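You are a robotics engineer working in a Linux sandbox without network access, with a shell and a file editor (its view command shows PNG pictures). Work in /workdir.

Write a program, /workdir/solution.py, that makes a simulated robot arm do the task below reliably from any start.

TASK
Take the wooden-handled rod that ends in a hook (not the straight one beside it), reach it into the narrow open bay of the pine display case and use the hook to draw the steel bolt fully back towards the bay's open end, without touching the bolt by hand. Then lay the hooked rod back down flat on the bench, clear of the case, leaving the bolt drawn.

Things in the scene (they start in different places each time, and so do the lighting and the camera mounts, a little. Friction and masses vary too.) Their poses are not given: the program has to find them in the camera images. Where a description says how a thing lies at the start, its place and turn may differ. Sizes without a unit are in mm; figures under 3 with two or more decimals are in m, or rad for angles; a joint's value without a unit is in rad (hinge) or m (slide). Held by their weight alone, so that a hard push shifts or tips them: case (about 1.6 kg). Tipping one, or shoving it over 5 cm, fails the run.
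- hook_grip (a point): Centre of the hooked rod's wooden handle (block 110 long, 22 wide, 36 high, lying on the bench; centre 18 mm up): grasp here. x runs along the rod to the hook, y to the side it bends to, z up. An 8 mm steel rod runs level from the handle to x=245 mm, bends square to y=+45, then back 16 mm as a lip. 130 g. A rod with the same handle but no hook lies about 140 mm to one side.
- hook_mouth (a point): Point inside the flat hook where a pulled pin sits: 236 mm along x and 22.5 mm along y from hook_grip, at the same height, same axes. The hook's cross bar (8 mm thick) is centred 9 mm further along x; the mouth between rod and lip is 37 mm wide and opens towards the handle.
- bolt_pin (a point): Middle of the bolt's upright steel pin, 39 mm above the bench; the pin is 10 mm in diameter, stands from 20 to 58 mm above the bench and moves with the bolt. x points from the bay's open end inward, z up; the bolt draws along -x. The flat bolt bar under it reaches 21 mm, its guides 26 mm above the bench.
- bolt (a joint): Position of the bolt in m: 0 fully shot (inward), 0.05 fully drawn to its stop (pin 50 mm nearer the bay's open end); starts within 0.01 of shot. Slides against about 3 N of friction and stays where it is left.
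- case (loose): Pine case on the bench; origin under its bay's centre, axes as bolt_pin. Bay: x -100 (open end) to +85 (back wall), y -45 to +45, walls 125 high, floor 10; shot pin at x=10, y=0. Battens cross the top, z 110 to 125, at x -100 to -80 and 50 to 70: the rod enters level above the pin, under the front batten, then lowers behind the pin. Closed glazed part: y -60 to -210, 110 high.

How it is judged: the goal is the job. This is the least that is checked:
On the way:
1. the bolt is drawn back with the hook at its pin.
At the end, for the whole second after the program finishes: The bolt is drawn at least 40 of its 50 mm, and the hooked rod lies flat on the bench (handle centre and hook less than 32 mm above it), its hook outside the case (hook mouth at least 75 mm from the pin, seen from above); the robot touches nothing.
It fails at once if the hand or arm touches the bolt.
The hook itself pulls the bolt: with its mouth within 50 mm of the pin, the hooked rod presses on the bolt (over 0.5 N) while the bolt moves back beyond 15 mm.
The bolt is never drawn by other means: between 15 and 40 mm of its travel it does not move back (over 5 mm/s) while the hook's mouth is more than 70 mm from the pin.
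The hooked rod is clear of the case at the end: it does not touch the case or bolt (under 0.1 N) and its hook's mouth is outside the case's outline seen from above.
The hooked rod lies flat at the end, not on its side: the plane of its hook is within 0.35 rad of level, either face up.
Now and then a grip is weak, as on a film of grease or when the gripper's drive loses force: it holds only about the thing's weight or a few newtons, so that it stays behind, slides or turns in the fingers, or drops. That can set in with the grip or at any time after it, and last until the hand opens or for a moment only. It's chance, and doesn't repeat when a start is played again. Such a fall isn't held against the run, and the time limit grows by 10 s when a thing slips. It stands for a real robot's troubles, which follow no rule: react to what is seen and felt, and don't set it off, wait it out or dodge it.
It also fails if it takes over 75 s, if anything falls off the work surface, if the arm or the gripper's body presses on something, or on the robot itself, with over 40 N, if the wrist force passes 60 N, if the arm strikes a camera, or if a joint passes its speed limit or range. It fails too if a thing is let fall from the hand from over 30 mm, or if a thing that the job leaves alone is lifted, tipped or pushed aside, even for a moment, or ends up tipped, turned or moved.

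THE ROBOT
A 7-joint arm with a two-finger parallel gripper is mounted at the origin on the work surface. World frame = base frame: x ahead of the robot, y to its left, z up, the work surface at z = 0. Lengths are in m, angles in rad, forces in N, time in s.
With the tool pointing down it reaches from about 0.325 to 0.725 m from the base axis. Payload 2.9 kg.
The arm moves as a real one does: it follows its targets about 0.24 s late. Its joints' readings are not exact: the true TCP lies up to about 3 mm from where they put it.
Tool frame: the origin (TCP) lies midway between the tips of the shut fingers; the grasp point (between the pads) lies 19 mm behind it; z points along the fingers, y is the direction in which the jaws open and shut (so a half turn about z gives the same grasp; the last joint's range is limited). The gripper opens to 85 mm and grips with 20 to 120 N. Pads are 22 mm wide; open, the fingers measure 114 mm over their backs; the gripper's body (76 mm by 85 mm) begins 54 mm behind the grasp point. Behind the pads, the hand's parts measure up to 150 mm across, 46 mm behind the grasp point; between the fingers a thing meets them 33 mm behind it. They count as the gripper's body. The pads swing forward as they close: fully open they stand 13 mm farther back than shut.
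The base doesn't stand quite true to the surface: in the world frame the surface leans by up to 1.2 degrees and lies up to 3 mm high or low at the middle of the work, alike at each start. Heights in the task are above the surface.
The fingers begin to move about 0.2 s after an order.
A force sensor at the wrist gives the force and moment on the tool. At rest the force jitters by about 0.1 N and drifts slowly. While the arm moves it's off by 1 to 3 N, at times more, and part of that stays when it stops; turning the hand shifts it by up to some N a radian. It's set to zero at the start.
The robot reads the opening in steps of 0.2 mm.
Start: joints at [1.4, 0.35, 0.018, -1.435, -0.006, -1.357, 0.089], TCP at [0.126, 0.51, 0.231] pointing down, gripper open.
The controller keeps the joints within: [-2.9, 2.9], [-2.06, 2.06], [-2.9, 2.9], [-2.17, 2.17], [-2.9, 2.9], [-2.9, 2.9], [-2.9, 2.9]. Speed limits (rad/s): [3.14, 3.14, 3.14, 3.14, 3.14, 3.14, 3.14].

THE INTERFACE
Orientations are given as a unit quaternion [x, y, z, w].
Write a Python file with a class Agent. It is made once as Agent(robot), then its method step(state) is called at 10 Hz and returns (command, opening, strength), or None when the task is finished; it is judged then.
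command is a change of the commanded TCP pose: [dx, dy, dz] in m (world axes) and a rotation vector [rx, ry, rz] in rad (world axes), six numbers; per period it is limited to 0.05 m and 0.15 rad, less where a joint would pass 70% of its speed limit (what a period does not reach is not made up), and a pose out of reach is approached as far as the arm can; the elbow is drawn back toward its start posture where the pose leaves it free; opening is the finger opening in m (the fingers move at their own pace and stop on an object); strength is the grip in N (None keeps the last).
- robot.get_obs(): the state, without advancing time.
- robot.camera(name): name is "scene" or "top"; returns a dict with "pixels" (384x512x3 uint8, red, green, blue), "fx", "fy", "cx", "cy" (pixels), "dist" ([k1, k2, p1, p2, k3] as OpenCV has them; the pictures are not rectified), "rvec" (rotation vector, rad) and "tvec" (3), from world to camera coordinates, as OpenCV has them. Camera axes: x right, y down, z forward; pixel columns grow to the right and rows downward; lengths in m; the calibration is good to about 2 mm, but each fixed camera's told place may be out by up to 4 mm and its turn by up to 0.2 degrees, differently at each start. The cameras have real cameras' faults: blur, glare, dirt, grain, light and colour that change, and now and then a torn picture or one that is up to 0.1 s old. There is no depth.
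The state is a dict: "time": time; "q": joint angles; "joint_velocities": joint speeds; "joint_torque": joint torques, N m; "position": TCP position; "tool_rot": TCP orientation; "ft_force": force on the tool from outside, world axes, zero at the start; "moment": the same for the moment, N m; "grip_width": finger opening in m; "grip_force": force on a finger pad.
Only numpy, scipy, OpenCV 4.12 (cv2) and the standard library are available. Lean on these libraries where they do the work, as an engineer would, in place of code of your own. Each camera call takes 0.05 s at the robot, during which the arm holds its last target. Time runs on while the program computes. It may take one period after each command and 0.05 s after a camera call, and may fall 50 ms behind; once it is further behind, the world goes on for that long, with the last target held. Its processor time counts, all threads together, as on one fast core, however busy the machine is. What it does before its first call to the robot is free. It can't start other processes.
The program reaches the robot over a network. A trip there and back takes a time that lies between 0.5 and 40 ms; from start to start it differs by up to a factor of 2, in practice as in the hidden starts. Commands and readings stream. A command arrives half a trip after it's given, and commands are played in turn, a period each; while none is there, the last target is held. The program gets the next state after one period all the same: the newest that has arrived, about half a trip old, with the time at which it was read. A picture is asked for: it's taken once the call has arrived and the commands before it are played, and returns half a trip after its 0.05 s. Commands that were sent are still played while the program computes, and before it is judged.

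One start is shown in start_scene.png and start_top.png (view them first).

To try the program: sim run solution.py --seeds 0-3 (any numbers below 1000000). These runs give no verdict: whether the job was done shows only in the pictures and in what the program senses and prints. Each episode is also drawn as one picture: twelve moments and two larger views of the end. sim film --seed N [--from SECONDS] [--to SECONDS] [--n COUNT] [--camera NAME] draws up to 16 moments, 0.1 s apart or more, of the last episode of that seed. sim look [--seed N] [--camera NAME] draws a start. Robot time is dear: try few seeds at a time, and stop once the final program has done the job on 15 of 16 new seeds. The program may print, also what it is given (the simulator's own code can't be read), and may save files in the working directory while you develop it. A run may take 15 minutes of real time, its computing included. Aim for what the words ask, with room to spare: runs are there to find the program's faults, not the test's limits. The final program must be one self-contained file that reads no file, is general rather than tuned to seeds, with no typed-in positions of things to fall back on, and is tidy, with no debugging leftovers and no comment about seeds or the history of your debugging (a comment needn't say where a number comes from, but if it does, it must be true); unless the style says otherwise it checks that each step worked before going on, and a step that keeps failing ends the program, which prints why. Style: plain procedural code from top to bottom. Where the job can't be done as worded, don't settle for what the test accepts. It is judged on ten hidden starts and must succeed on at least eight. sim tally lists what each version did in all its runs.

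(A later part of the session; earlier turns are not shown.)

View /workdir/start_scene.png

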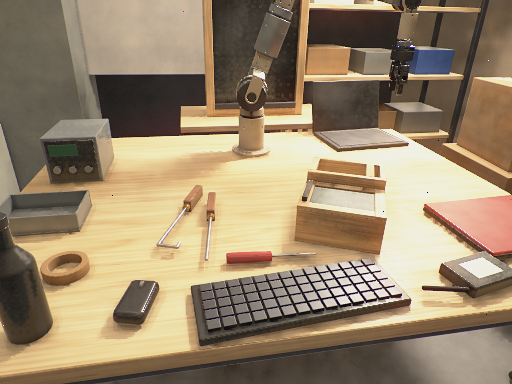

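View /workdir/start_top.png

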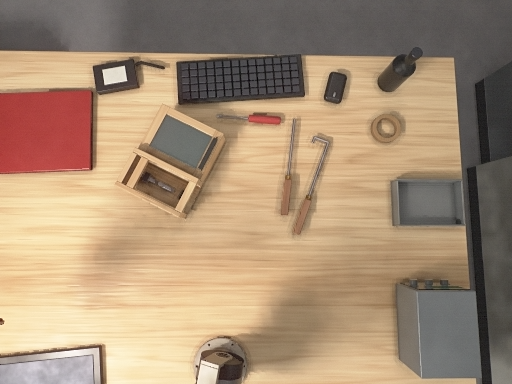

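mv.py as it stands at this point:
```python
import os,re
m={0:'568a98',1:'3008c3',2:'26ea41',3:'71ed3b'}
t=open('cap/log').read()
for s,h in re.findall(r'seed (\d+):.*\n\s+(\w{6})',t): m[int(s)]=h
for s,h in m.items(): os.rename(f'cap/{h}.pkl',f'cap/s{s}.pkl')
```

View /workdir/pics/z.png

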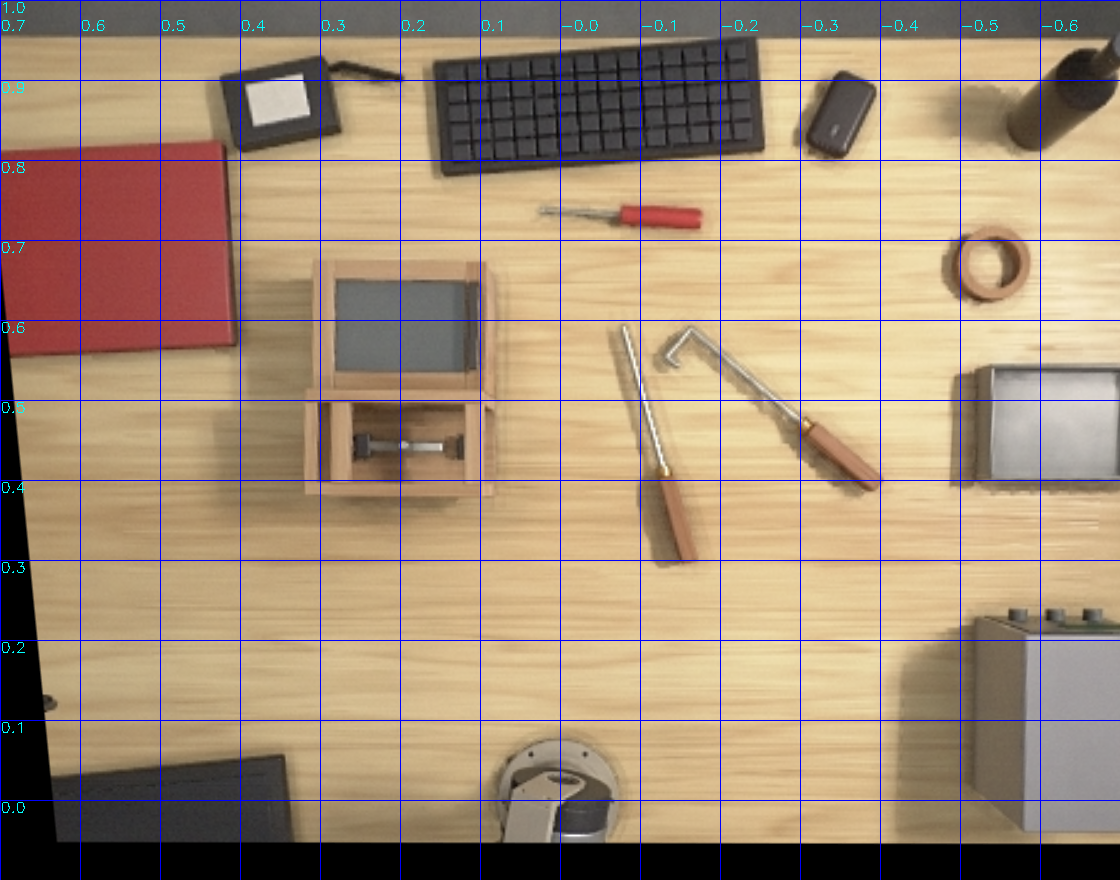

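```bash
cd /workdir; cat > probe.py <<'E'
import pickle, numpy as np
from scipy.spatial.transform import Rotation as R
np.set_printoptions(precision=4,suppress=True,linewidth=200)
def down(yaw): return R.from_euler('z',yaw)*R.from_euler('x',np.pi)
class Agent:
    def __init__(s, robot): s.r=robot; s.g=s.run(); s.log=[]; s.op=0.0; s.pics={}
    def step(s, st):
        s.st=st; c=next(s.g,None)
        s.log.append((st,getattr(s,'p',None)))
        if c is None:
            pickle.dump((s.log,s.pics),open('cap/probe.pkl','wb')); return None
        return c,s.op,80
    def wait(s,n):
        for i in range(n): yield np.zeros(6)
    def move(s,p,r=None,v=.35,w=1.2):
        r=s.R if r is None else r; d=np.array(p)-s.p; rv=(r*s.R.inv()).as_rotvec()
        n=int(np.ceil(10*max(np.linalg.norm(d)/v*1.5,np.linalg.norm(rv)/w*1.5,.4)))
        t=np.linspace(0,1,n+1)
        for k in np.diff(3*t*t-2*t**3): s.p=s.p+d*k; yield np.r_[d*k,rv*k]
        s.R=r
    def snap(s,k): s.pics[k]={'st':s.st,'top':[s.r.camera('top') for i in range(4)],'scene':[s.r.camera('scene') for i in range(4)]}
    def rep(s,k):
        F=[]
        for i in range(5): yield np.zeros(6); F.append(np.r_[s.st['ft_force'],s.st['moment']])
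        print(k,round(s.st['time'],1),s.st['position'],s.st['position']-s.p,(R.from_quat(s.st['tool_rot'])*s.R.inv()).as_rotvec(),np.mean(F,0),s.st['grip_width'],s.st['grip_force'],s.st['q'])
    def run(s):
        s.p=s.st['position'].copy(); s.R=R.from_quat(s.st['tool_rot'])
        yield from s.move([.42,.2,.23],down(.5))
        for x,y in [(.42,0),(.65,0.0),(.62,-.3),(.28,-.3),(.3,.2)]:
            yield from s.move([x,y,s.p[2]],down(0))
            yield from s.move([x,y,.02]); yield from s.wait(3); yield from s.rep('above')
            f0=s.st['ft_force'][2]
            while s.st['ft_force'][2]-f0<3: s.p=s.p+[0,0,-.0008]; yield np.array([0,0,-.0008,0,0,0])
            print('touch',s.st['position'],s.st['ft_force'])
            yield from s.move([x,y,.09],v=.4)
        yield from s.move([.35,-.1,.12])
        s.op=.055
        a=np.arctan2(.59-.43,-.165+.35)*0+np.arctan2(.185,.16); g=[.429,-.348]
        yield from s.move([*g,.12],down(a)); 
        yield from s.move([*g,.015]); yield from s.wait(3); yield from s.rep('pre')
        s.op=0; yield from s.wait(10); yield from s.rep('closed')
        yield from s.move([*g,.075]); yield from s.wait(3); yield from s.rep('lift'); s.snap('lift')
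        yield from s.move([.44,-.19,.075],down(np.pi/2)); yield from s.wait(3); yield from s.rep('stage'); s.snap('stage')
        yield from s.move([*g,.075],down(a)); yield from s.wait(3); yield from s.rep('back')
        yield from s.move([*g,.015]); yield from s.wait(3); s.op=.055; yield from s.wait(8)
        yield from s.move([*g,.075]); yield from s.wait(3); yield from s.rep('empty')
E
sim run probe.py --seeds 12; ls pics
```

```text
seed 12: ran (48.48 s)
  peaks (forces smoothed over 0.04 s; joint_speed as a share of its limit): {'wrist_N': 19.82, 'joint_speed': 0.67}
  printed:
    above 4.6 [0.4201 0.0028 0.0228] [0.0001 0.0028 0.0028] [ 0.002  -0.0056 -0.0009] [-0.207   0.649  -0.0104 -0.0155  0.0066  0.0077] 0.0 0.0 [ 0.3319  0.4479 -0.2725 -1.9615  0.1743 -0.7485 -0.0416]
    touch [ 0.4201  0.0019 -0.0003] [-0.413   0.8548  6.366 ]
    above 10.4 [0.6501 0.0019 0.0226] [0.0001 0.0019 0.0026] [-0.0009 -0.0049  0.0017] [-0.0578  0.5466  0.0271 -0.0212  0.0075  0.0054] 0.0 0.0 [ 0.0765  0.816  -0.0091 -1.2506  0.0061 -1.0701  0.0657]
    touch [0.6501 0.0019 0.0033] [-0.6163  0.9962  3.5159]
    above 16.1 [ 0.6203 -0.2981  0.0231] [0.0003 0.0019 0.0031] [-0.0011 -0.0057  0.0022] [-0.2757  0.5163  0.1357 -0.0122 -0.0049  0.0148] 0.0 0.0 [-0.4293  0.8844  0.0884 -1.108  -0.0739 -1.1464 -0.3452]
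    touch [ 0.6201 -0.2981  0.0034] [-0.4239  0.5475  5.0679]
    above 22.0 [ 0.2803 -0.2981  0.023 ] [0.0003 0.0019 0.003 ] [-0.001  -0.0057  0.0021] [-0.3905  0.3082  0.2825 -0.0052 -0.0046  0.0131] 0.0 0.0 [-0.6317  0.3812 -0.0941 -2.0331  0.0573 -0.7247 -0.764 ]
    touch [ 0.28   -0.2982 -0.0019] [-0.9943  2.2865  9.3538]
    above 29.2 [0.3001 0.1762 0.0224] [ 0.0001 -0.0238  0.0024] [ 0.0005 -0.0041  0.0014] [-0.0971  0.5119  0.3798 -0.0131 -0.0016  0.0081] 0.0 0.0 [ 1.1361  0.4178 -0.5604 -2.101   0.336  -0.7055  0.3549]
    touch [ 0.2999  0.1761 -0.0025] [-0.676   0.9616  9.0978]
    pre 36.9 [ 0.4293 -0.3707  0.0159] [ 0.0003 -0.0227  0.0009] [ 0.0043 -0.0001  0.0045] [-0.0915  0.4164  0.2279  0.0055  0.0006  0.0001] 0.055056 0.0 [-0.5323  0.6979 -0.1576 -1.5209  0.13   -0.9355 -1.5933]
    closed 38.4 [ 0.4288 -0.3717  0.0171] [-0.0002 -0.0237  0.0021] [ 0.0034 -0.002  -0.0009] [-0.3824  0.1625  0.3901 -0.1287  0.0514  0.0079] 0.020274 78.65827692396124 [-0.5829  0.6764 -0.0829 -1.5407  0.0697 -0.9277 -1.5463]
    lift 39.6 [ 0.429 -0.372  0.077] [-0.    -0.024  0.002] [ 0.0029 -0.0024  0.0016] [-0.3119  0.1537 -0.7979 -0.0696  0.0448  0.0039] 0.020087999999999998 82.95436263084412 [-0.6067  0.5898 -0.0474 -1.502   0.0347 -1.0503 -1.5227]
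    stage 42.0 [ 0.4394 -0.2141  0.0774] [-0.0006 -0.0241  0.0024] [0.0024 0.0007 0.0032] [-0.4068  0.0278 -0.7144 -0.069  -0.0079  0.0033] 0.020087999999999998 83.17912101745605 [-0.4204  0.4099  0.0718 -1.7845 -0.0327 -0.95   -1.9094]
    back 44.4 [ 0.4306 -0.37    0.0768] [ 0.0016 -0.022   0.0018] [ 0.004  -0.0029  0.0044] [-0.3326 -0.0004 -0.9743 -0.0798  0.0468  0.004 ] 0.020087999999999998 83.17053437232971 [-0.5924  0.5936 -0.0631 -1.4981  0.0463 -1.0514 -1.5298]
    empty 47.1 [ 0.4288 -0.3718  0.0768] [-0.0002 -0.0238  0.0018] [ 0.0032 -0.002   0.0017] [-0.3794  0.409   0.2659 -0.008  -0.004   0.0048] 0.055056 0.0 [-0.6331  0.5817 -0.0083 -1.512   0.0096 -1.0483 -1.5042]
seed 12 drawn, picture: /workdir/pics/film_17_12.png
1 run
f_scene.png
f_top.png
film_17_12.png
look_1.png
m_scene.png
m_top.png
z.png
```

```bash
cd /workdir; python3 - <<'E'
import pickle,cv2,numpy as np
log,p=pickle.load(open('cap/probe.pkl','rb'))
f=lambda k,c:cv2.resize(p[k][c][0]['pixels'][30:330,70:420,::-1],None,fx=2,fy=2,interpolation=2)
cv2.imwrite('pics/z.png',np.vstack([np.hstack([f(k,'top'),f(k,'scene')]) for k in p]))
np.set_printoptions(precision=3,suppress=True,linewidth=200)
for st,c in log:
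    if 38<st['time']<44.5: print(round(st['time'],2),st['position'],st['ft_force'],st['moment'])
E
```

View /workdir/pics/z.png

```text
38.08 [ 0.429 -0.372  0.017] [-0.358 -0.031  0.412] [-0.163  0.033  0.011]
38.18 [ 0.429 -0.372  0.017] [-0.284 -0.009  0.283] [-0.155  0.023  0.017]
38.28 [ 0.429 -0.372  0.017] [-0.471  0.342  0.528] [-0.086  0.082 -0.001]
38.38 [ 0.429 -0.372  0.017] [-0.562  0.538  0.361] [-0.065  0.082  0.001]
38.48 [ 0.429 -0.372  0.017] [-0.72   0.338  0.455] [0.017 0.137 0.31 ]
38.58 [ 0.429 -0.372  0.018] [-0.51   0.804 -0.045] [ 0.017 -0.011  0.013]
38.68 [ 0.428 -0.371  0.024] [-0.112  0.072 -0.637] [-0.052 -0.048 -0.012]
38.78 [ 0.426 -0.369  0.036] [-1.794 -0.044 -1.797] [-0.015  0.102  0.021]
38.88 [ 0.427 -0.371  0.052] [-1.321 -0.358 -0.353] [-0.065  0.041  0.009]
38.98 [ 0.428 -0.372  0.064] [-0.095  0.007 -0.083] [-0.065  0.037  0.002]
39.08 [ 0.429 -0.372  0.071] [-0.445  0.004 -1.023] [-0.066  0.044  0.   ]
39.18 [ 0.429 -0.372  0.074] [-0.209  0.219 -0.428] [-0.08   0.049  0.001]
39.28 [ 0.429 -0.372  0.075] [-0.263  0.025 -0.687] [-0.064  0.045  0.005]
39.38 [ 0.429 -0.372  0.076] [-0.421  0.079 -0.932] [-0.066  0.042  0.008]
39.48 [ 0.429 -0.372  0.077] [-0.351  0.204 -0.874] [-0.067  0.044  0.001]
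39.58 [ 0.429 -0.372  0.077] [-0.316  0.241 -1.068] [-0.071  0.045  0.006]
40.41 [ 0.43  -0.372  0.078] [-0.351  0.392 -1.058] [-0.074  0.039  0.01 ]
40.51 [ 0.429 -0.372  0.078] [-0.475  0.081 -0.874] [-0.083  0.03   0.003]
40.61 [ 0.427 -0.368  0.077] [-0.618  0.254 -0.424] [-0.088  0.037 -0.002]
40.71 [ 0.425 -0.363  0.077] [-0.765 -1.006 -1.504] [-0.222  0.092 -0.003]
40.81 [ 0.427 -0.346  0.078] [-0.176  0.558 -1.607] [-0.065 -0.058  0.   ]
40.91 [ 0.431 -0.324  0.078] [-0.176 -0.098  0.008] [-0.085  0.008  0.009]
41.01 [ 0.433 -0.301  0.078] [ 0.283  0.269 -0.799] [-0.091  0.021  0.001]
41.11 [ 0.435 -0.277  0.078] [-0.619  0.492 -0.996] [-0.064  0.016  0.004]
41.21 [ 0.438 -0.253  0.078] [-0.119 -0.72  -2.   ] [-0.069  0.019  0.009]
41.31 [ 0.439 -0.235  0.078] [-0.883  0.474 -0.169] [-0.06   0.025  0.   ]
41.41 [ 0.44  -0.224  0.078] [-0.354  1.49  -0.707] [-0.025 -0.007  0.   ]
41.51 [ 0.44  -0.219  0.078] [-0.144 -0.28  -0.599] [-0.062 -0.004  0.008]
41.61 [ 0.44  -0.216  0.077] [-0.756  0.047 -0.534] [-0.067 -0.006  0.003]
41.71 [ 0.441 -0.214  0.077] [-0.191  0.173 -0.493] [-0.048 -0.01   0.008]
41.81 [ 0.44  -0.215  0.077] [-0.419  0.02  -0.882] [-0.08  -0.014  0.004]
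41.91 [ 0.44  -0.214  0.077] [-0.229  0.019 -0.87 ] [-0.071 -0.004 -0.002]
42.01 [ 0.439 -0.214  0.077] [-0.439 -0.12  -0.793] [-0.079 -0.006  0.003]
42.83 [ 0.44  -0.214  0.077] [-0.358  0.014 -0.791] [-0.08  -0.013  0.008]
42.93 [ 0.44  -0.214  0.077] [-0.511  0.083 -0.98 ] [-0.06   0.006  0.012]
43.03 [ 0.441 -0.218  0.077] [ 0.288  0.308 -1.002] [-0.014 -0.003  0.001]
43.13 [ 0.441 -0.227  0.077] [-0.389 -0.057 -0.242] [-0.025  0.007 -0.001]
43.23 [ 0.44  -0.243  0.077] [ 0.257  0.415 -0.301] [-0.048  0.012 -0.003]
43.33 [ 0.438 -0.264  0.077] [-0.981  0.271 -0.431] [-0.053  0.013  0.004]
43.43 [ 0.437 -0.287  0.077] [-1.776 -0.97   0.096] [-0.071  0.02   0.001]
43.53 [ 0.435 -0.311  0.077] [-1.26  -0.385 -2.103] [-0.098  0.017  0.001]
43.63 [ 0.433 -0.333  0.077] [-0.851  0.444 -0.055] [-0.1    0.033 -0.   ]
43.73 [ 0.43  -0.353  0.077] [-0.544  0.851 -0.422] [-0.098  0.017 -0.001]
43.83 [ 0.427 -0.366  0.077] [-1.132 -1.424 -1.218] [-0.149  0.07  -0.006]
43.93 [ 0.428 -0.369  0.077] [ 0.058 -0.08  -1.256] [-0.09   0.029  0.002]
44.03 [ 0.428 -0.371  0.077] [-0.385  0.159 -1.056] [-0.081  0.042  0.002]
44.13 [ 0.428 -0.372  0.077] [-0.348 -0.011 -0.936] [-0.101  0.066 -0.003]
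44.23 [ 0.429 -0.371  0.077] [-0.237 -0.039 -1.028] [-0.08   0.039  0.003]
44.33 [ 0.43  -0.371  0.077] [-0.402  0.046 -0.876] [-0.075  0.04   0.01 ]
44.43 [ 0.431 -0.37   0.077] [-0.29  -0.156 -0.976] [-0.063  0.046  0.009]
```

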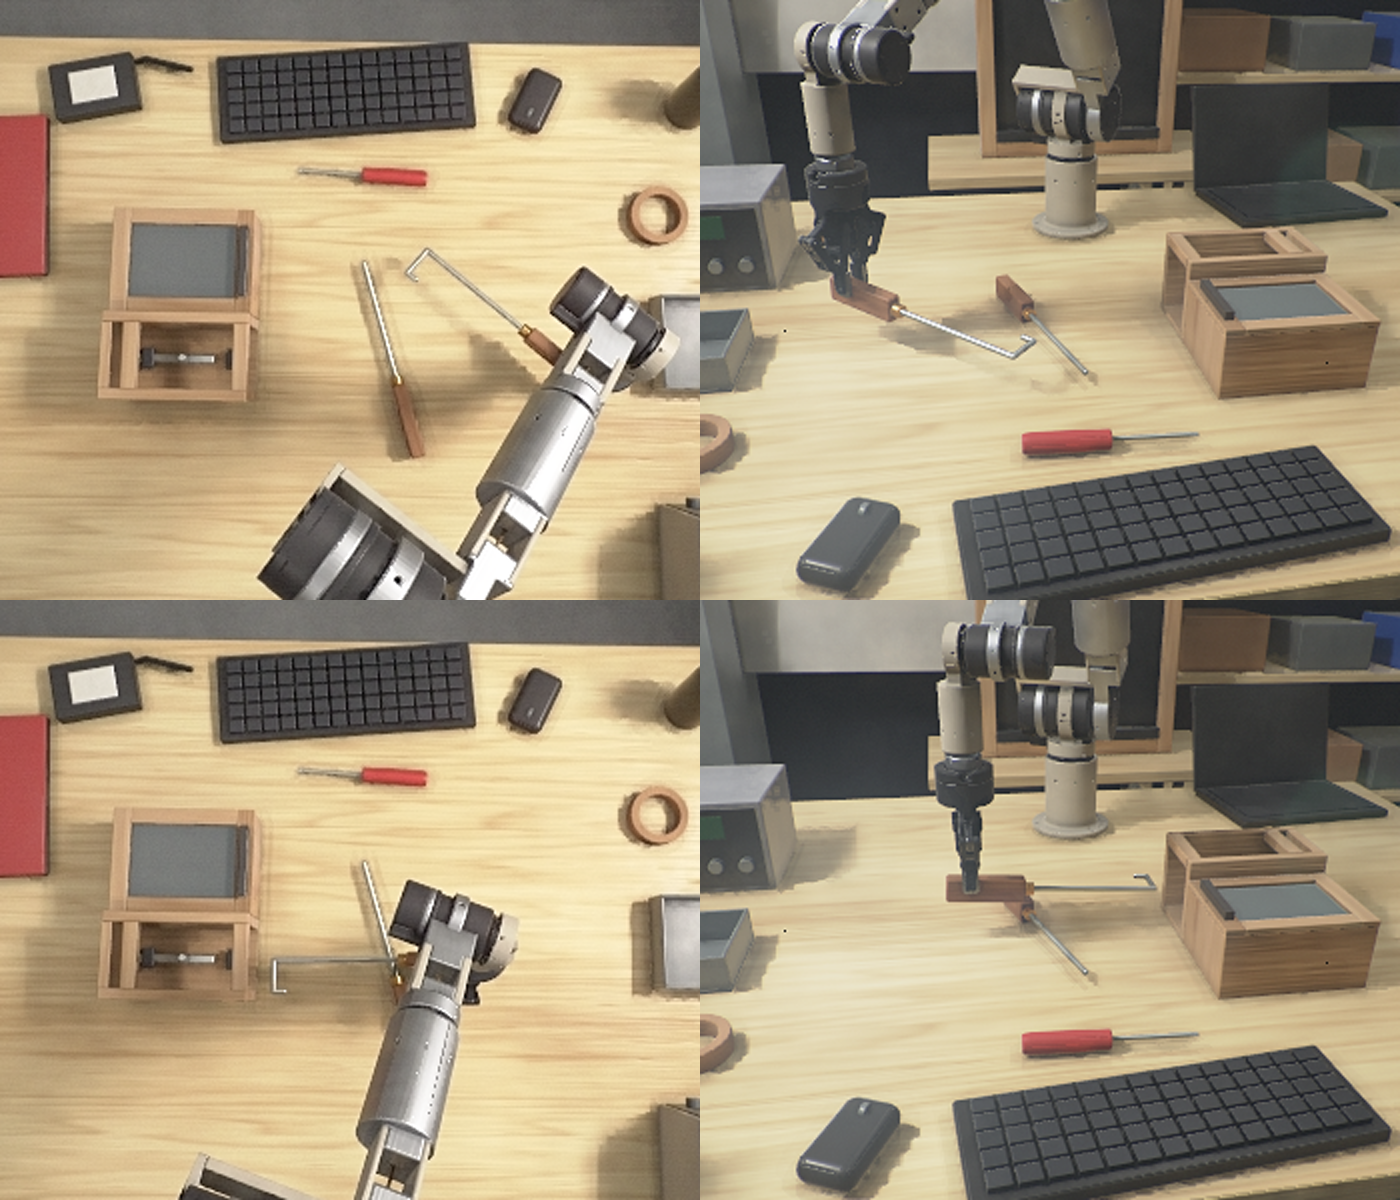

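```bash
cd /workdir; python3 -c "import scipy,numpy;print(scipy.__version__,numpy.__version__)"; cat > vis.py <<'E'
import cv2
import numpy as np
from scipy import ndimage
from scipy.optimize import differential_evolution
from scipy.spatial.transform import Rotation

def pose(x=0.0, y=0.0, z=0.0, yaw=0.0, pitch=0.0, roll=0.0):
    """A 4x4 pose, or a stack of them for array arguments. Positive pitch dips the x axis."""
    values = np.stack(np.broadcast_arrays(x, y, z, yaw, pitch, roll), axis=-1).astype(float)
    matrix = np.zeros(values.shape[:-1] + (4, 4))
    matrix[..., :3, :3] = Rotation.from_euler("xyz", values[..., :2:-1]).as_matrix()
    matrix[..., :3, 3] = values[..., :3]
    matrix[..., 3, 3] = 1.0
    return matrix

def coordinates(matrix):
    return np.r_[matrix[:3, 3], Rotation.from_matrix(matrix[:3, :3]).as_euler("xyz")[::-1]]

def place(matrix, points):
    return np.asarray(points) @ np.swapaxes(matrix[..., :3, :3], -1, -2) + matrix[..., None, :3, 3]

def line(start, end, count):
    return np.linspace(start, end, count) / 1000.0

BENCH = pose(z=-0.006, pitch=-0.0148, roll=-0.001)
GREY, RED, LIGHT = range(3)

def make_view(shots):
    shot = shots[0]
    lens = np.array([[shot["fx"], 0, shot["cx"]], [0, shot["fy"], shot["cy"]], [0, 0, 1]])
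    stack = np.sort([s["pixels"] for s in shots], axis=0)
    pixels = cv2.undistort(stack[1:-1].mean(axis=0, dtype=np.float32), lens, np.asarray(shot["dist"]))
    red, green, blue = cv2.split(np.log(pixels + 25.0))
    grey = blue - (red + green) / 2
    maps = [grey, red - green + 0.3 * grey, (red + green + blue) / 3]
    burnt = ndimage.binary_opening(pixels[..., :2].min(axis=2) > 245, np.ones((5, 5)))
    grey[burnt] = np.minimum(grey[burnt], -0.2)
    to_camera = np.eye(4)
    to_camera[:3, :3], to_camera[:3, 3] = cv2.Rodrigues(np.asarray(shot["rvec"]))[0], shot["tvec"]
    to_camera = to_camera @ BENCH
    return {"maps": [cv2.GaussianBlur(m, (0, 0), 0.6) for m in maps], "projection": lens @ to_camera[:3],
            "eye": np.linalg.inv(to_camera)[:3, 3], "pixels":pixels}

def project(view, points):
    image = points @ view["projection"][:, :3].T + view["projection"][:, 3]
    return image[..., :2] / image[..., 2:]

def sample(view, channel, points, shift=0.0):
    where = (project(view, points) + shift).astype(np.float32)
    return cv2.remap(view["maps"][channel], where, None, cv2.INTER_LINEAR, borderMode=cv2.BORDER_REPLICATE)

CELL=0.004
GRID=np.stack(np.meshgrid(np.arange(0.15,0.85,CELL),np.arange(-0.6,0.6,CELL),indexing="ij"),-1)
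def plan_view(view, channel, height):
    return sample(view, channel, np.dstack([GRID, np.full(GRID.shape[:2], height)]))

def correlate(image, inside, outside, yaw):
    """Mean of the image at the inside points less that at the outside points, for every place of the pattern"""
    radius=int(np.linalg.norm(np.vstack([inside,outside])[:,:2],axis=1).max()/CELL)+1
    kernel=np.zeros((2*radius+1,)*2,np.float32)
    for points,sign in ((inside,1),(outside,-1)):
        cells=np.rint(place(pose(yaw=yaw),points)[:,:2]/CELL).astype(int)+radius
        np.add.at(kernel,tuple(cells.T),sign/len(points))
    return cv2.filter2D(image,-1,kernel)

def maximise(score, centre, reach, rounds=40):
    centre,reach=np.asarray(centre,float),np.asarray(reach,float)
    best=differential_evolution(lambda p:-score(p),np.c_[centre-reach,centre+reach],x0=centre,popsize=12,maxiter=rounds,tol=0.002,seed=0,polish=False,vectorized=True,updating="deferred")
    return best.x,-best.fun

def rim(x0,x1,y0,y1,z,count=12):
    """Points along a rectangle's sides with their outward normals"""
    corners=[(x0,y0,z),(x1,y0,z),(x1,y1,z),(x0,y1,z)]
    normals=[(0,-1,0),(1,0,0),(0,1,0),(-1,0,0)]
    points=np.vstack([line(corners[i],corners[(i+1)%4],count+2)[1:-1] for i in range(4)])
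    return points,np.repeat(normals,count,axis=0)
GLASS=rim(-75,75,-185,-83,110)
OPENING=rim(-80,50,-45,45,125)
SLOT=rim(70,85,-45,45,125)
def case_score(view,cases):
    total=0
    for (points,normals),channel,scale in ((GLASS,GREY,0.2),(OPENING,LIGHT,-0.3),(SLOT,LIGHT,-0.3)):
        step=sample(view,channel,place(cases,points-0.003*normals))-sample(view,channel,place(cases,points+0.003*normals))
        total=total+np.tanh(step/scale).mean(axis=-1)/3
    return total
def find_case(top):
    grey,light=plan_view(top,GREY,0.11),plan_view(top,LIGHT,0.125)
    yaws=np.radians(np.arange(0,360,6))
    heat=np.array([np.minimum(correlate(grey,GLASS[0]-0.008*GLASS[1],GLASS[0]+0.008*GLASS[1],yaw),
       correlate(light,OPENING[0]+0.006*OPENING[1],OPENING[0]-0.006*OPENING[1],yaw)) for yaw in yaws])
    fits=[]
    for guess in peaks(heat,yaws,3):
        fits.append(maximise(lambda p:case_score(top,pose(p[0],p[1],0,p[2])),guess,[0.012,0.012,0.1]))
    print([round(f[1],2) for f in fits],end=' ')
    (x,y,yaw),score=max(fits,key=lambda f:f[1])
    return pose(x,y,0,yaw),score
def peaks(heat,yaws,count):
    best,turn=heat.max(axis=0),heat.argmax(axis=0)
    cells=np.argwhere(best==ndimage.maximum_filter(best,15))
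    cells=cells[np.argsort(-best[tuple(cells.T)])[:count]]
    return [np.r_[GRID[i,j],yaws[turn[i,j]]] for i,j in cells]
E
cat > t1.py <<'E'
from vis import *
import pickle,time
np.set_printoptions(precision=3,suppress=True)
acc={}
for s in range(16):
    d=pickle.load(open(f'cap/s{s}.pkl','rb'));t=time.process_time()
    top=make_view(d['top']);c,sc=find_case(top);print(s,coordinates(c)[[0,1]],np.degrees(coordinates(c)[3]).round(1),round(time.process_time()-t,2), 'stage r',np.linalg.norm(place(c,[[-.365,-.0225,0]])[0,:2]).round(3))
    X,Y=np.meshgrid(np.arange(-.12,.12,.0005),np.arange(.08,-.24,-.0005))
    for z in(.11,.125,.021):
        uv=project(top,place(c,np.dstack([X,Y,X*0+z]).reshape(-1,3))).reshape(*X.shape,2).astype('f4')
        acc[z]=acc.get(z,0)+cv2.remap(top['pixels'],uv,None,2)/16
o=[]
for z,im in acc.items():
    im=np.clip(im[...,::-1],0,255).astype('u1').copy()
    for i in range(0,640,40):
        for j in range(0,480,40): cv2.circle(im,(j,i),1+(j==240 or i==160),(255,0,0),-1)
    o.append(im)
cv2.imwrite('pics/z.png',np.hstack(o))
E
python3 t1.py
```

View /workdir/pics/z.png

```text
1.16.1 2.3.5
[np.float64(0.71), np.float64(0.15), np.float64(0.3)] 0 [0.505 0.196] 98.0 2.97 stage r 0.6
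[np.float64(0.71), np.float64(0.27), np.float64(0.16)] 1 [0.51  0.138] 75.3 2.52 stage r 0.492
[np.float64(0.8), np.float64(0.29), np.float64(0.31)] 2 [0.422 0.136] 95.1 2.64 stage r 0.527
[np.float64(0.75), np.float64(0.16), np.float64(0.28)] 3 [0.493 0.131] 93.9 3.08 stage r 0.588
[np.float64(0.67), np.float64(0.33), np.float64(0.24)] 4 [0.571 0.239] 79.6 2.5 stage r 0.542
[np.float64(0.69), np.float64(0.26), np.float64(0.18)] 5 [0.55  0.211] 71.6 3.24 stage r 0.478
[np.float64(0.69), np.float64(0.29), np.float64(0.15)] 6 [0.451 0.181] 103.7 2.46 stage r 0.584
[np.float64(0.79), np.float64(0.13), np.float64(0.27)] 7 [0.426 0.188] 90.6 2.43 stage r 0.486
[np.float64(0.65), np.float64(0.16), np.float64(0.3)] 8 [0.534 0.261] 74.0 2.46 stage r 0.465
[np.float64(0.65), np.float64(0.32), np.float64(0.35)] 9 [0.419 0.156] 116.0 2.42 stage r 0.621
[np.float64(0.76), np.float64(0.14), np.float64(0.31)] 10 [0.457 0.165] 93.4 2.37 stage r 0.539
[np.float64(0.49), np.float64(0.11), np.float64(0.08)] 11 [0.408 0.215] 99.9 2.49 stage r 0.512
[np.float64(0.71), np.float64(0.19), np.float64(0.32)] 12 [0.441 0.179] 89.5 2.82 stage r 0.496
[np.float64(0.7), np.float64(0.31), np.float64(0.19)] 13 [0.552 0.22 ] 104.4 2.57 stage r 0.676
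[np.float64(0.72), np.float64(0.21), np.float64(0.32)] 14 [0.519 0.192] 67.4 2.71 stage r 0.428
[np.float64(0.72), np.float64(0.22), np.float64(0.27)] 15 [0.495 0.182] 89.6 2.54 stage r 0.546
```

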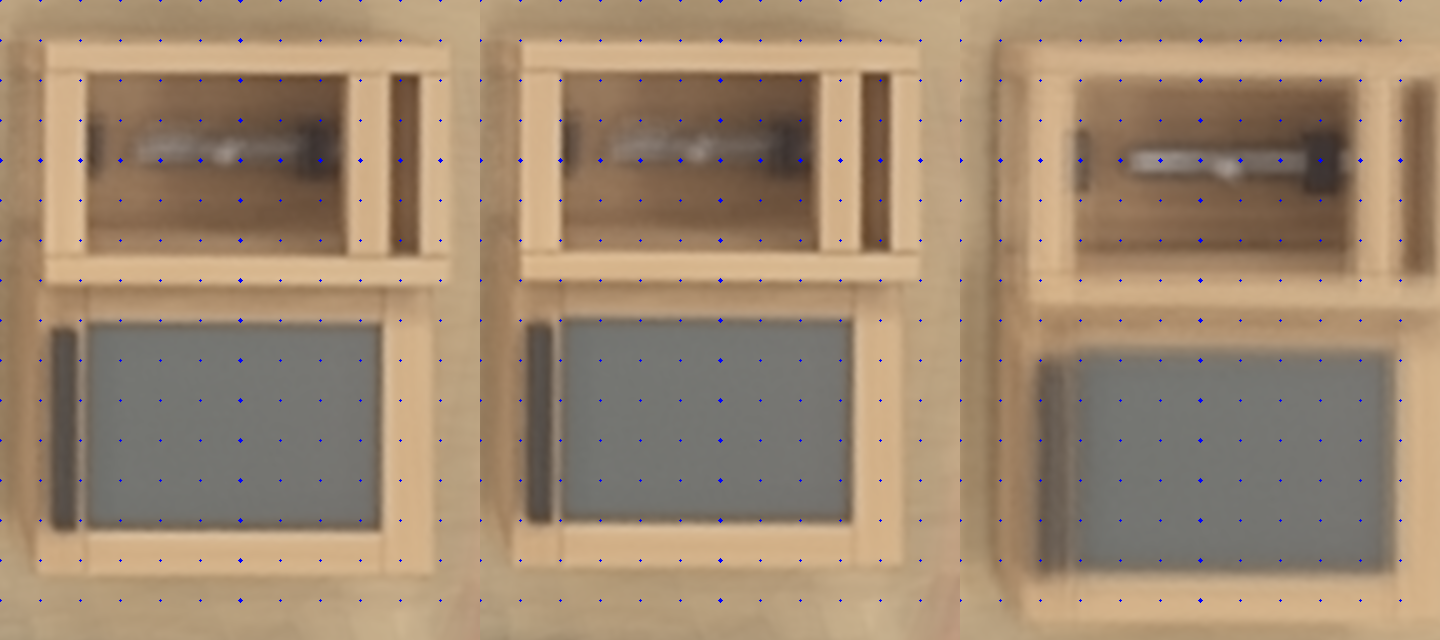

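```bash
cd /workdir; sed -i 's/GLASS=rim(-75,75,-185,-83,110)/GLASS=rim(-78,70,-185,-82,110)/; s/^BENCH = /cv2.setNumThreads(1)\nBENCH = /; /print(\[round/d' vis.py; cat >> vis.py <<'E'

X_AXIS,Y_AXIS=np.eye(3)[:2]
SHAFT=line((74,0,0),(238,0,0),24)
CROSS_BAR=line((245,7,0),(245,43,0),7)
LIP=line((239,45,0),(230,45,0),2)
HANDLE=line((-48,0,0),(48,0,0),10)
CASE_BLOCKS=np.array([[(-100,45,0),(100,60,125)],[(-100,-60,0),(100,-45,125)],[(-100,-210,0),(100,-60,110)],[(85,-45,0),(100,45,125)],
  [(-100,-45,110),(-80,45,125)],[(50,-45,110),(70,45,125)]])/1000
def across(view,points,direction):
    side=np.cross(direction[...,None,:],points.mean(axis=-2,keepdims=True)-view["eye"])
    return side/np.linalg.norm(side,axis=-1,keepdims=True)
def steel_evidence(view,rods,points,axis,shift):
    centre=place(rods,points)
    side=0.009*across(view,centre,rods[:,:3,axis])
    middle,left,right=(sample(view,GREY,centre+k*side,shift) for k in (0,1,-1))
    return np.tanh((middle-(left+right)/2-0.3*abs(left-right))/0.15)
def handle_evidence(view,rods,shift):
    centre=place(rods,HANDLE)
    side=across(view,centre,rods[:,:3,0])
    half=(abs(side@rods[:,:3,:3])@[0,0.011,0.018])[...,None]
    steps=[sample(view,RED,centre+k*side*(half-0.004),shift)-sample(view,RED,centre+k*side*(half+0.004),shift) for k in (1,-1)]
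    return np.tanh(np.array(steps)/0.08).mean(axis=0)
def rod_parts(view,rods,shift=0.0):
    shaft=steel_evidence(view,rods,SHAFT,0,shift).mean(axis=1)
    hook=np.hstack([steel_evidence(view,rods,CROSS_BAR,1,shift),steel_evidence(view,rods,LIP,0,shift)]).mean(axis=1)
    handle=handle_evidence(view,rods,shift).mean(axis=1)
    collar=sample(view,GREY,place(rods,[(0.074,0,0),(0.060,0,0)]),shift)@[1,-1]
    return np.array([shaft,hook,handle,np.tanh(collar/0.3)])
WEIGHTS=np.array([.35,.25,.3,.1])
def rod_guesses(top,count):
    grey,red=plan_view(top,GREY,0.018),plan_view(top,RED,0.025)
    grey=np.tanh((grey-cv2.medianBlur(grey,5))/0.1)
    red=np.tanh((red-cv2.GaussianBlur(red,(0,0),5))/0.04)
    yaws=np.radians(np.arange(0,360,3))
    flank=lambda p,d:np.vstack([p+d*Y_AXIS,p-d*Y_AXIS])
    m=np.array([.1,0,0])
    heat=np.array([np.minimum(correlate(grey,SHAFT-m,flank(SHAFT-m,0.012),yaw),correlate(red,flank(HANDLE-m,0.004),flank(HANDLE-m,0.022),yaw)) for yaw in yaws])
    return [g-0.1*np.r_[np.cos(g[2]),np.sin(g[2]),0] for g in peaks(heat,yaws,count)]
def fit_lying(top,scene,guess):
    start=pose(*guess[:2],0.018,guess[2])
    rods=lambda p:start@pose(p[0],p[1],0,p[2])@pose(-.1)
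    start=start@pose(.1)
    def score(p):
        r=rods(p)
        return WEIGHTS@(rod_parts(top,r)+rod_parts(scene,r,p[3:].T[:,None]))/2
    p,s=maximise(score,np.zeros(5),[.035,.008,.06,3.5,3.5],50)
    return rods(p),s,p[3:]
E
cat > t2.py <<'E'
from vis import *
import pickle,time,sys,cProfile
np.set_printoptions(precision=2,suppress=True,linewidth=200)
def draw(view,rod,shift=0):
    im=cv2.resize(np.clip(view['pixels'][...,::-1],0,255).astype('u1'),None,fx=2,fy=2,interpolation=2)
    pts=project(view,place(rod,np.vstack([SHAFT[::3],CROSS_BAR[::3],LIP[1:],[(x,y,.018) for x in(-.055,.055) for y in(-.011,.011)]])))+shift
    for u,v in pts*2+.5: cv2.circle(im,(round(u),round(v)),1,(255,0,0),-1)
    u,v=(pts[2]*2).astype(int)
    return cv2.getRectSubPix(im,(240,240),(int(u),int(v)))
def main():
  o=[]
  for s in range(16):
    d=pickle.load(open(f'cap/s{s}.pkl','rb'));t=time.process_time()
    top=make_view(d['top']);scene=make_view(d['scene']);c,sc=find_case(top)
    t1=time.process_time();g=rod_guesses(top,4);t2=time.process_time()
    f=sorted([fit_lying(top,scene,x) for x in g],key=lambda f:-f[1])
    print(s,np.array([t1-t,t2-t1,time.process_time()-t2]),np.array([x[1] for x in f]),f[0][2],*[rod_parts(top,x[0][None]).T[0] for x in f[:2]],*[rod_parts(scene,x[0][None],x[2]).T[0] for x in f[:2]])
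    o.append(np.hstack([draw(top,f[0][0]),draw(scene,f[0][0],f[0][2])]))
  o+=[o[0]*0]*2
  cv2.imwrite('pics/z.png',np.vstack([np.hstack(o[i:i+3]) for i in range(0,18,3)]))
if __name__=='__main__':
  cProfile.run('main()','/tmp/prof');import pstats;pstats.Stats('/tmp/prof').sort_stats('tottime').print_stats(12)
E
python3 t2.py
```

View /workdir/pics/z.png

```text
0 [2.55 3.87 0.66] [0.73 0.59 0.31 0.11] [-0.84 -3.47] [0.76 0.5  0.65 0.75] [0.72 0.01 0.66 0.83] [0.9  0.74 0.71 0.82] [ 0.89 -0.05  0.83  0.86]
1 [2.51 3.91 0.54] [0.76 0.5  0.27 0.12] [-2.5   1.86] [0.72 0.52 0.74 0.69] [ 0.61 -0.03  0.75  0.66] [0.86 0.77 0.89 0.86] [ 0.8  -0.01  0.57  0.6 ]
2 [2.22 3.44 0.63] [0.65 0.54 0.17 0.06] [ 0.68 -0.79] [0.58 0.44 0.7  0.68] [0.71 0.04 0.61 0.8 ] [0.62 0.59 0.92 0.59] [0.69 0.03 0.79 0.78]
3 [2.22 3.5  0.59] [0.64 0.5  0.34 0.24] [ 0.76 -0.43] [0.62 0.41 0.5  0.66] [0.68 0.03 0.48 0.67] [0.83 0.8  0.54 0.86] [0.84 0.02 0.57 0.84]
4 [2.31 3.46 0.53] [0.78 0.78 0.45 0.3 ] [ 0.34 -1.17] [0.66 0.68 0.83 0.67] [0.66 0.66 0.83 0.69] [0.96 0.72 0.76 0.91] [0.96 0.73 0.76 0.91]
5 [2.26 3.97 0.67] [0.72 0.54 0.27 0.23] [-0.63 -0.36] [0.59 0.57 0.58 0.7 ] [ 0.6  -0.03  0.61  0.69] [0.88 0.82 0.81 0.94] [ 0.92 -0.04  0.76  0.93]
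6 [2.26 3.44 0.57] [0.67 0.47 0.27 0.23] [ 0.32 -0.58] [0.72 0.6  0.56 0.75] [0.63 0.02 0.6  0.74] [0.8  0.77 0.6  0.49] [ 0.71 -0.03  0.52  0.58]
7 [2.23 3.5  0.61] [0.64 0.48 0.28 0.2 ] [ 0.52 -1.2 ] [0.62 0.62 0.39 0.69] [ 0.46 -0.02  0.69  0.62] [0.84 0.74 0.5  0.87] [ 0.78 -0.01  0.61  0.8 ]
8 [2.15 3.32 0.48] [0.64 0.57 0.22 0.2 ] [0.25 0.67] [0.65 0.62 0.71 0.74] [0.71 0.03 0.62 0.79] [0.52 0.41 0.85 0.77] [ 0.84 -0.01  0.82  0.86]
9 [2.17 3.43 0.58] [0.65 0.6  0.25 0.11] [-0.08 -1.73] [0.45 0.32 0.7  0.71] [0.65 0.05 0.75 0.69] [0.76 0.72 0.81 0.91] [0.9  0.01 0.89 0.89]
10 [2.22 3.41 0.6 ] [0.7  0.57 0.25 0.12] [1.48 0.16] [0.62 0.5  0.61 0.72] [0.54 0.01 0.66 0.76] [0.87 0.75 0.75 0.93] [ 0.98 -0.08  0.83  0.95]
11 [2.19 3.45 0.61] [0.63 0.5  0.26 0.18] [-0.76 -0.48] [0.42 0.45 0.41 0.46] [ 0.39 -0.01  0.68  0.52] [0.89 0.77 0.83 0.86] [ 0.96 -0.24  0.79  0.93]
12 [2.33 3.57 0.55] [0.7  0.56 0.23 0.11] [-0.02  1.38] [0.59 0.63 0.77 0.69] [ 0.75 -0.03  0.71  0.73] [0.76 0.63 0.78 0.7 ] [ 0.8  -0.    0.79  0.7 ]
13 [2.21 3.36 0.51] [0.64 0.5  0.33 0.12] [-0.44 -1.17] [0.64 0.54 0.54 0.64] [0.76 0.04 0.44 0.71] [0.75 0.61 0.74 0.62] [ 0.79 -0.06  0.58  0.83]
14 [2.36 3.41 0.64] [0.71 0.46 0.25 0.22] [-1.    0.14] [0.66 0.5  0.59 0.71] [ 0.4  -0.23  0.61  0.5 ] [0.86 0.7  0.79 0.94] [ 0.86 -0.01  0.73  0.9 ]
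15 [2.42 3.64 0.64] [0.66 0.53 0.22 0.18] [-0.63  0.3 ] [0.72 0.73 0.63 0.72] [0.75 0.02 0.67 0.71] [ 0.72  0.74  0.63 -0.04] [ 0.74 -0.    0.69  0.62]
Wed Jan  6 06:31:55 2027    /tmp/prof

         4377340 function calls (4376930 primitive calls) in 103.079 seconds

   Ordered by: internal time
   List reduced from 310 to 12 due to restriction <12>

   ncalls  tottime  percall  cumtime  percall filename:lineno(function)
     5760   80.877    0.014   80.877    0.014 {filter2D}
       32    4.137    0.129    4.137    0.129 {method 'argmax' of 'numpy.ndarray' objects}
    68112    1.989    0.000    1.989    0.000 /workdir/vis.py:45(project)
   131510    1.811    0.000    1.811    0.000 {built-in method numpy.array}
    17120    1.175    0.000    2.075    0.000 /workdir/vis.py:7(pose)
    87148    0.982    0.000    0.982    0.000 {method 'reduce' of 'numpy.ufunc' objects}
    39446    0.880    0.000    1.041    0.000 /workdir/vis.py:19(place)
       32    0.756    0.024    0.756    0.024 {method 'sort' of 'numpy.ndarray' objects}
    68080    0.678    0.000    0.678    0.000 {remap}
     5760    0.408    0.000   83.281    0.014 /workdir/vis.py:58(correlate)
```

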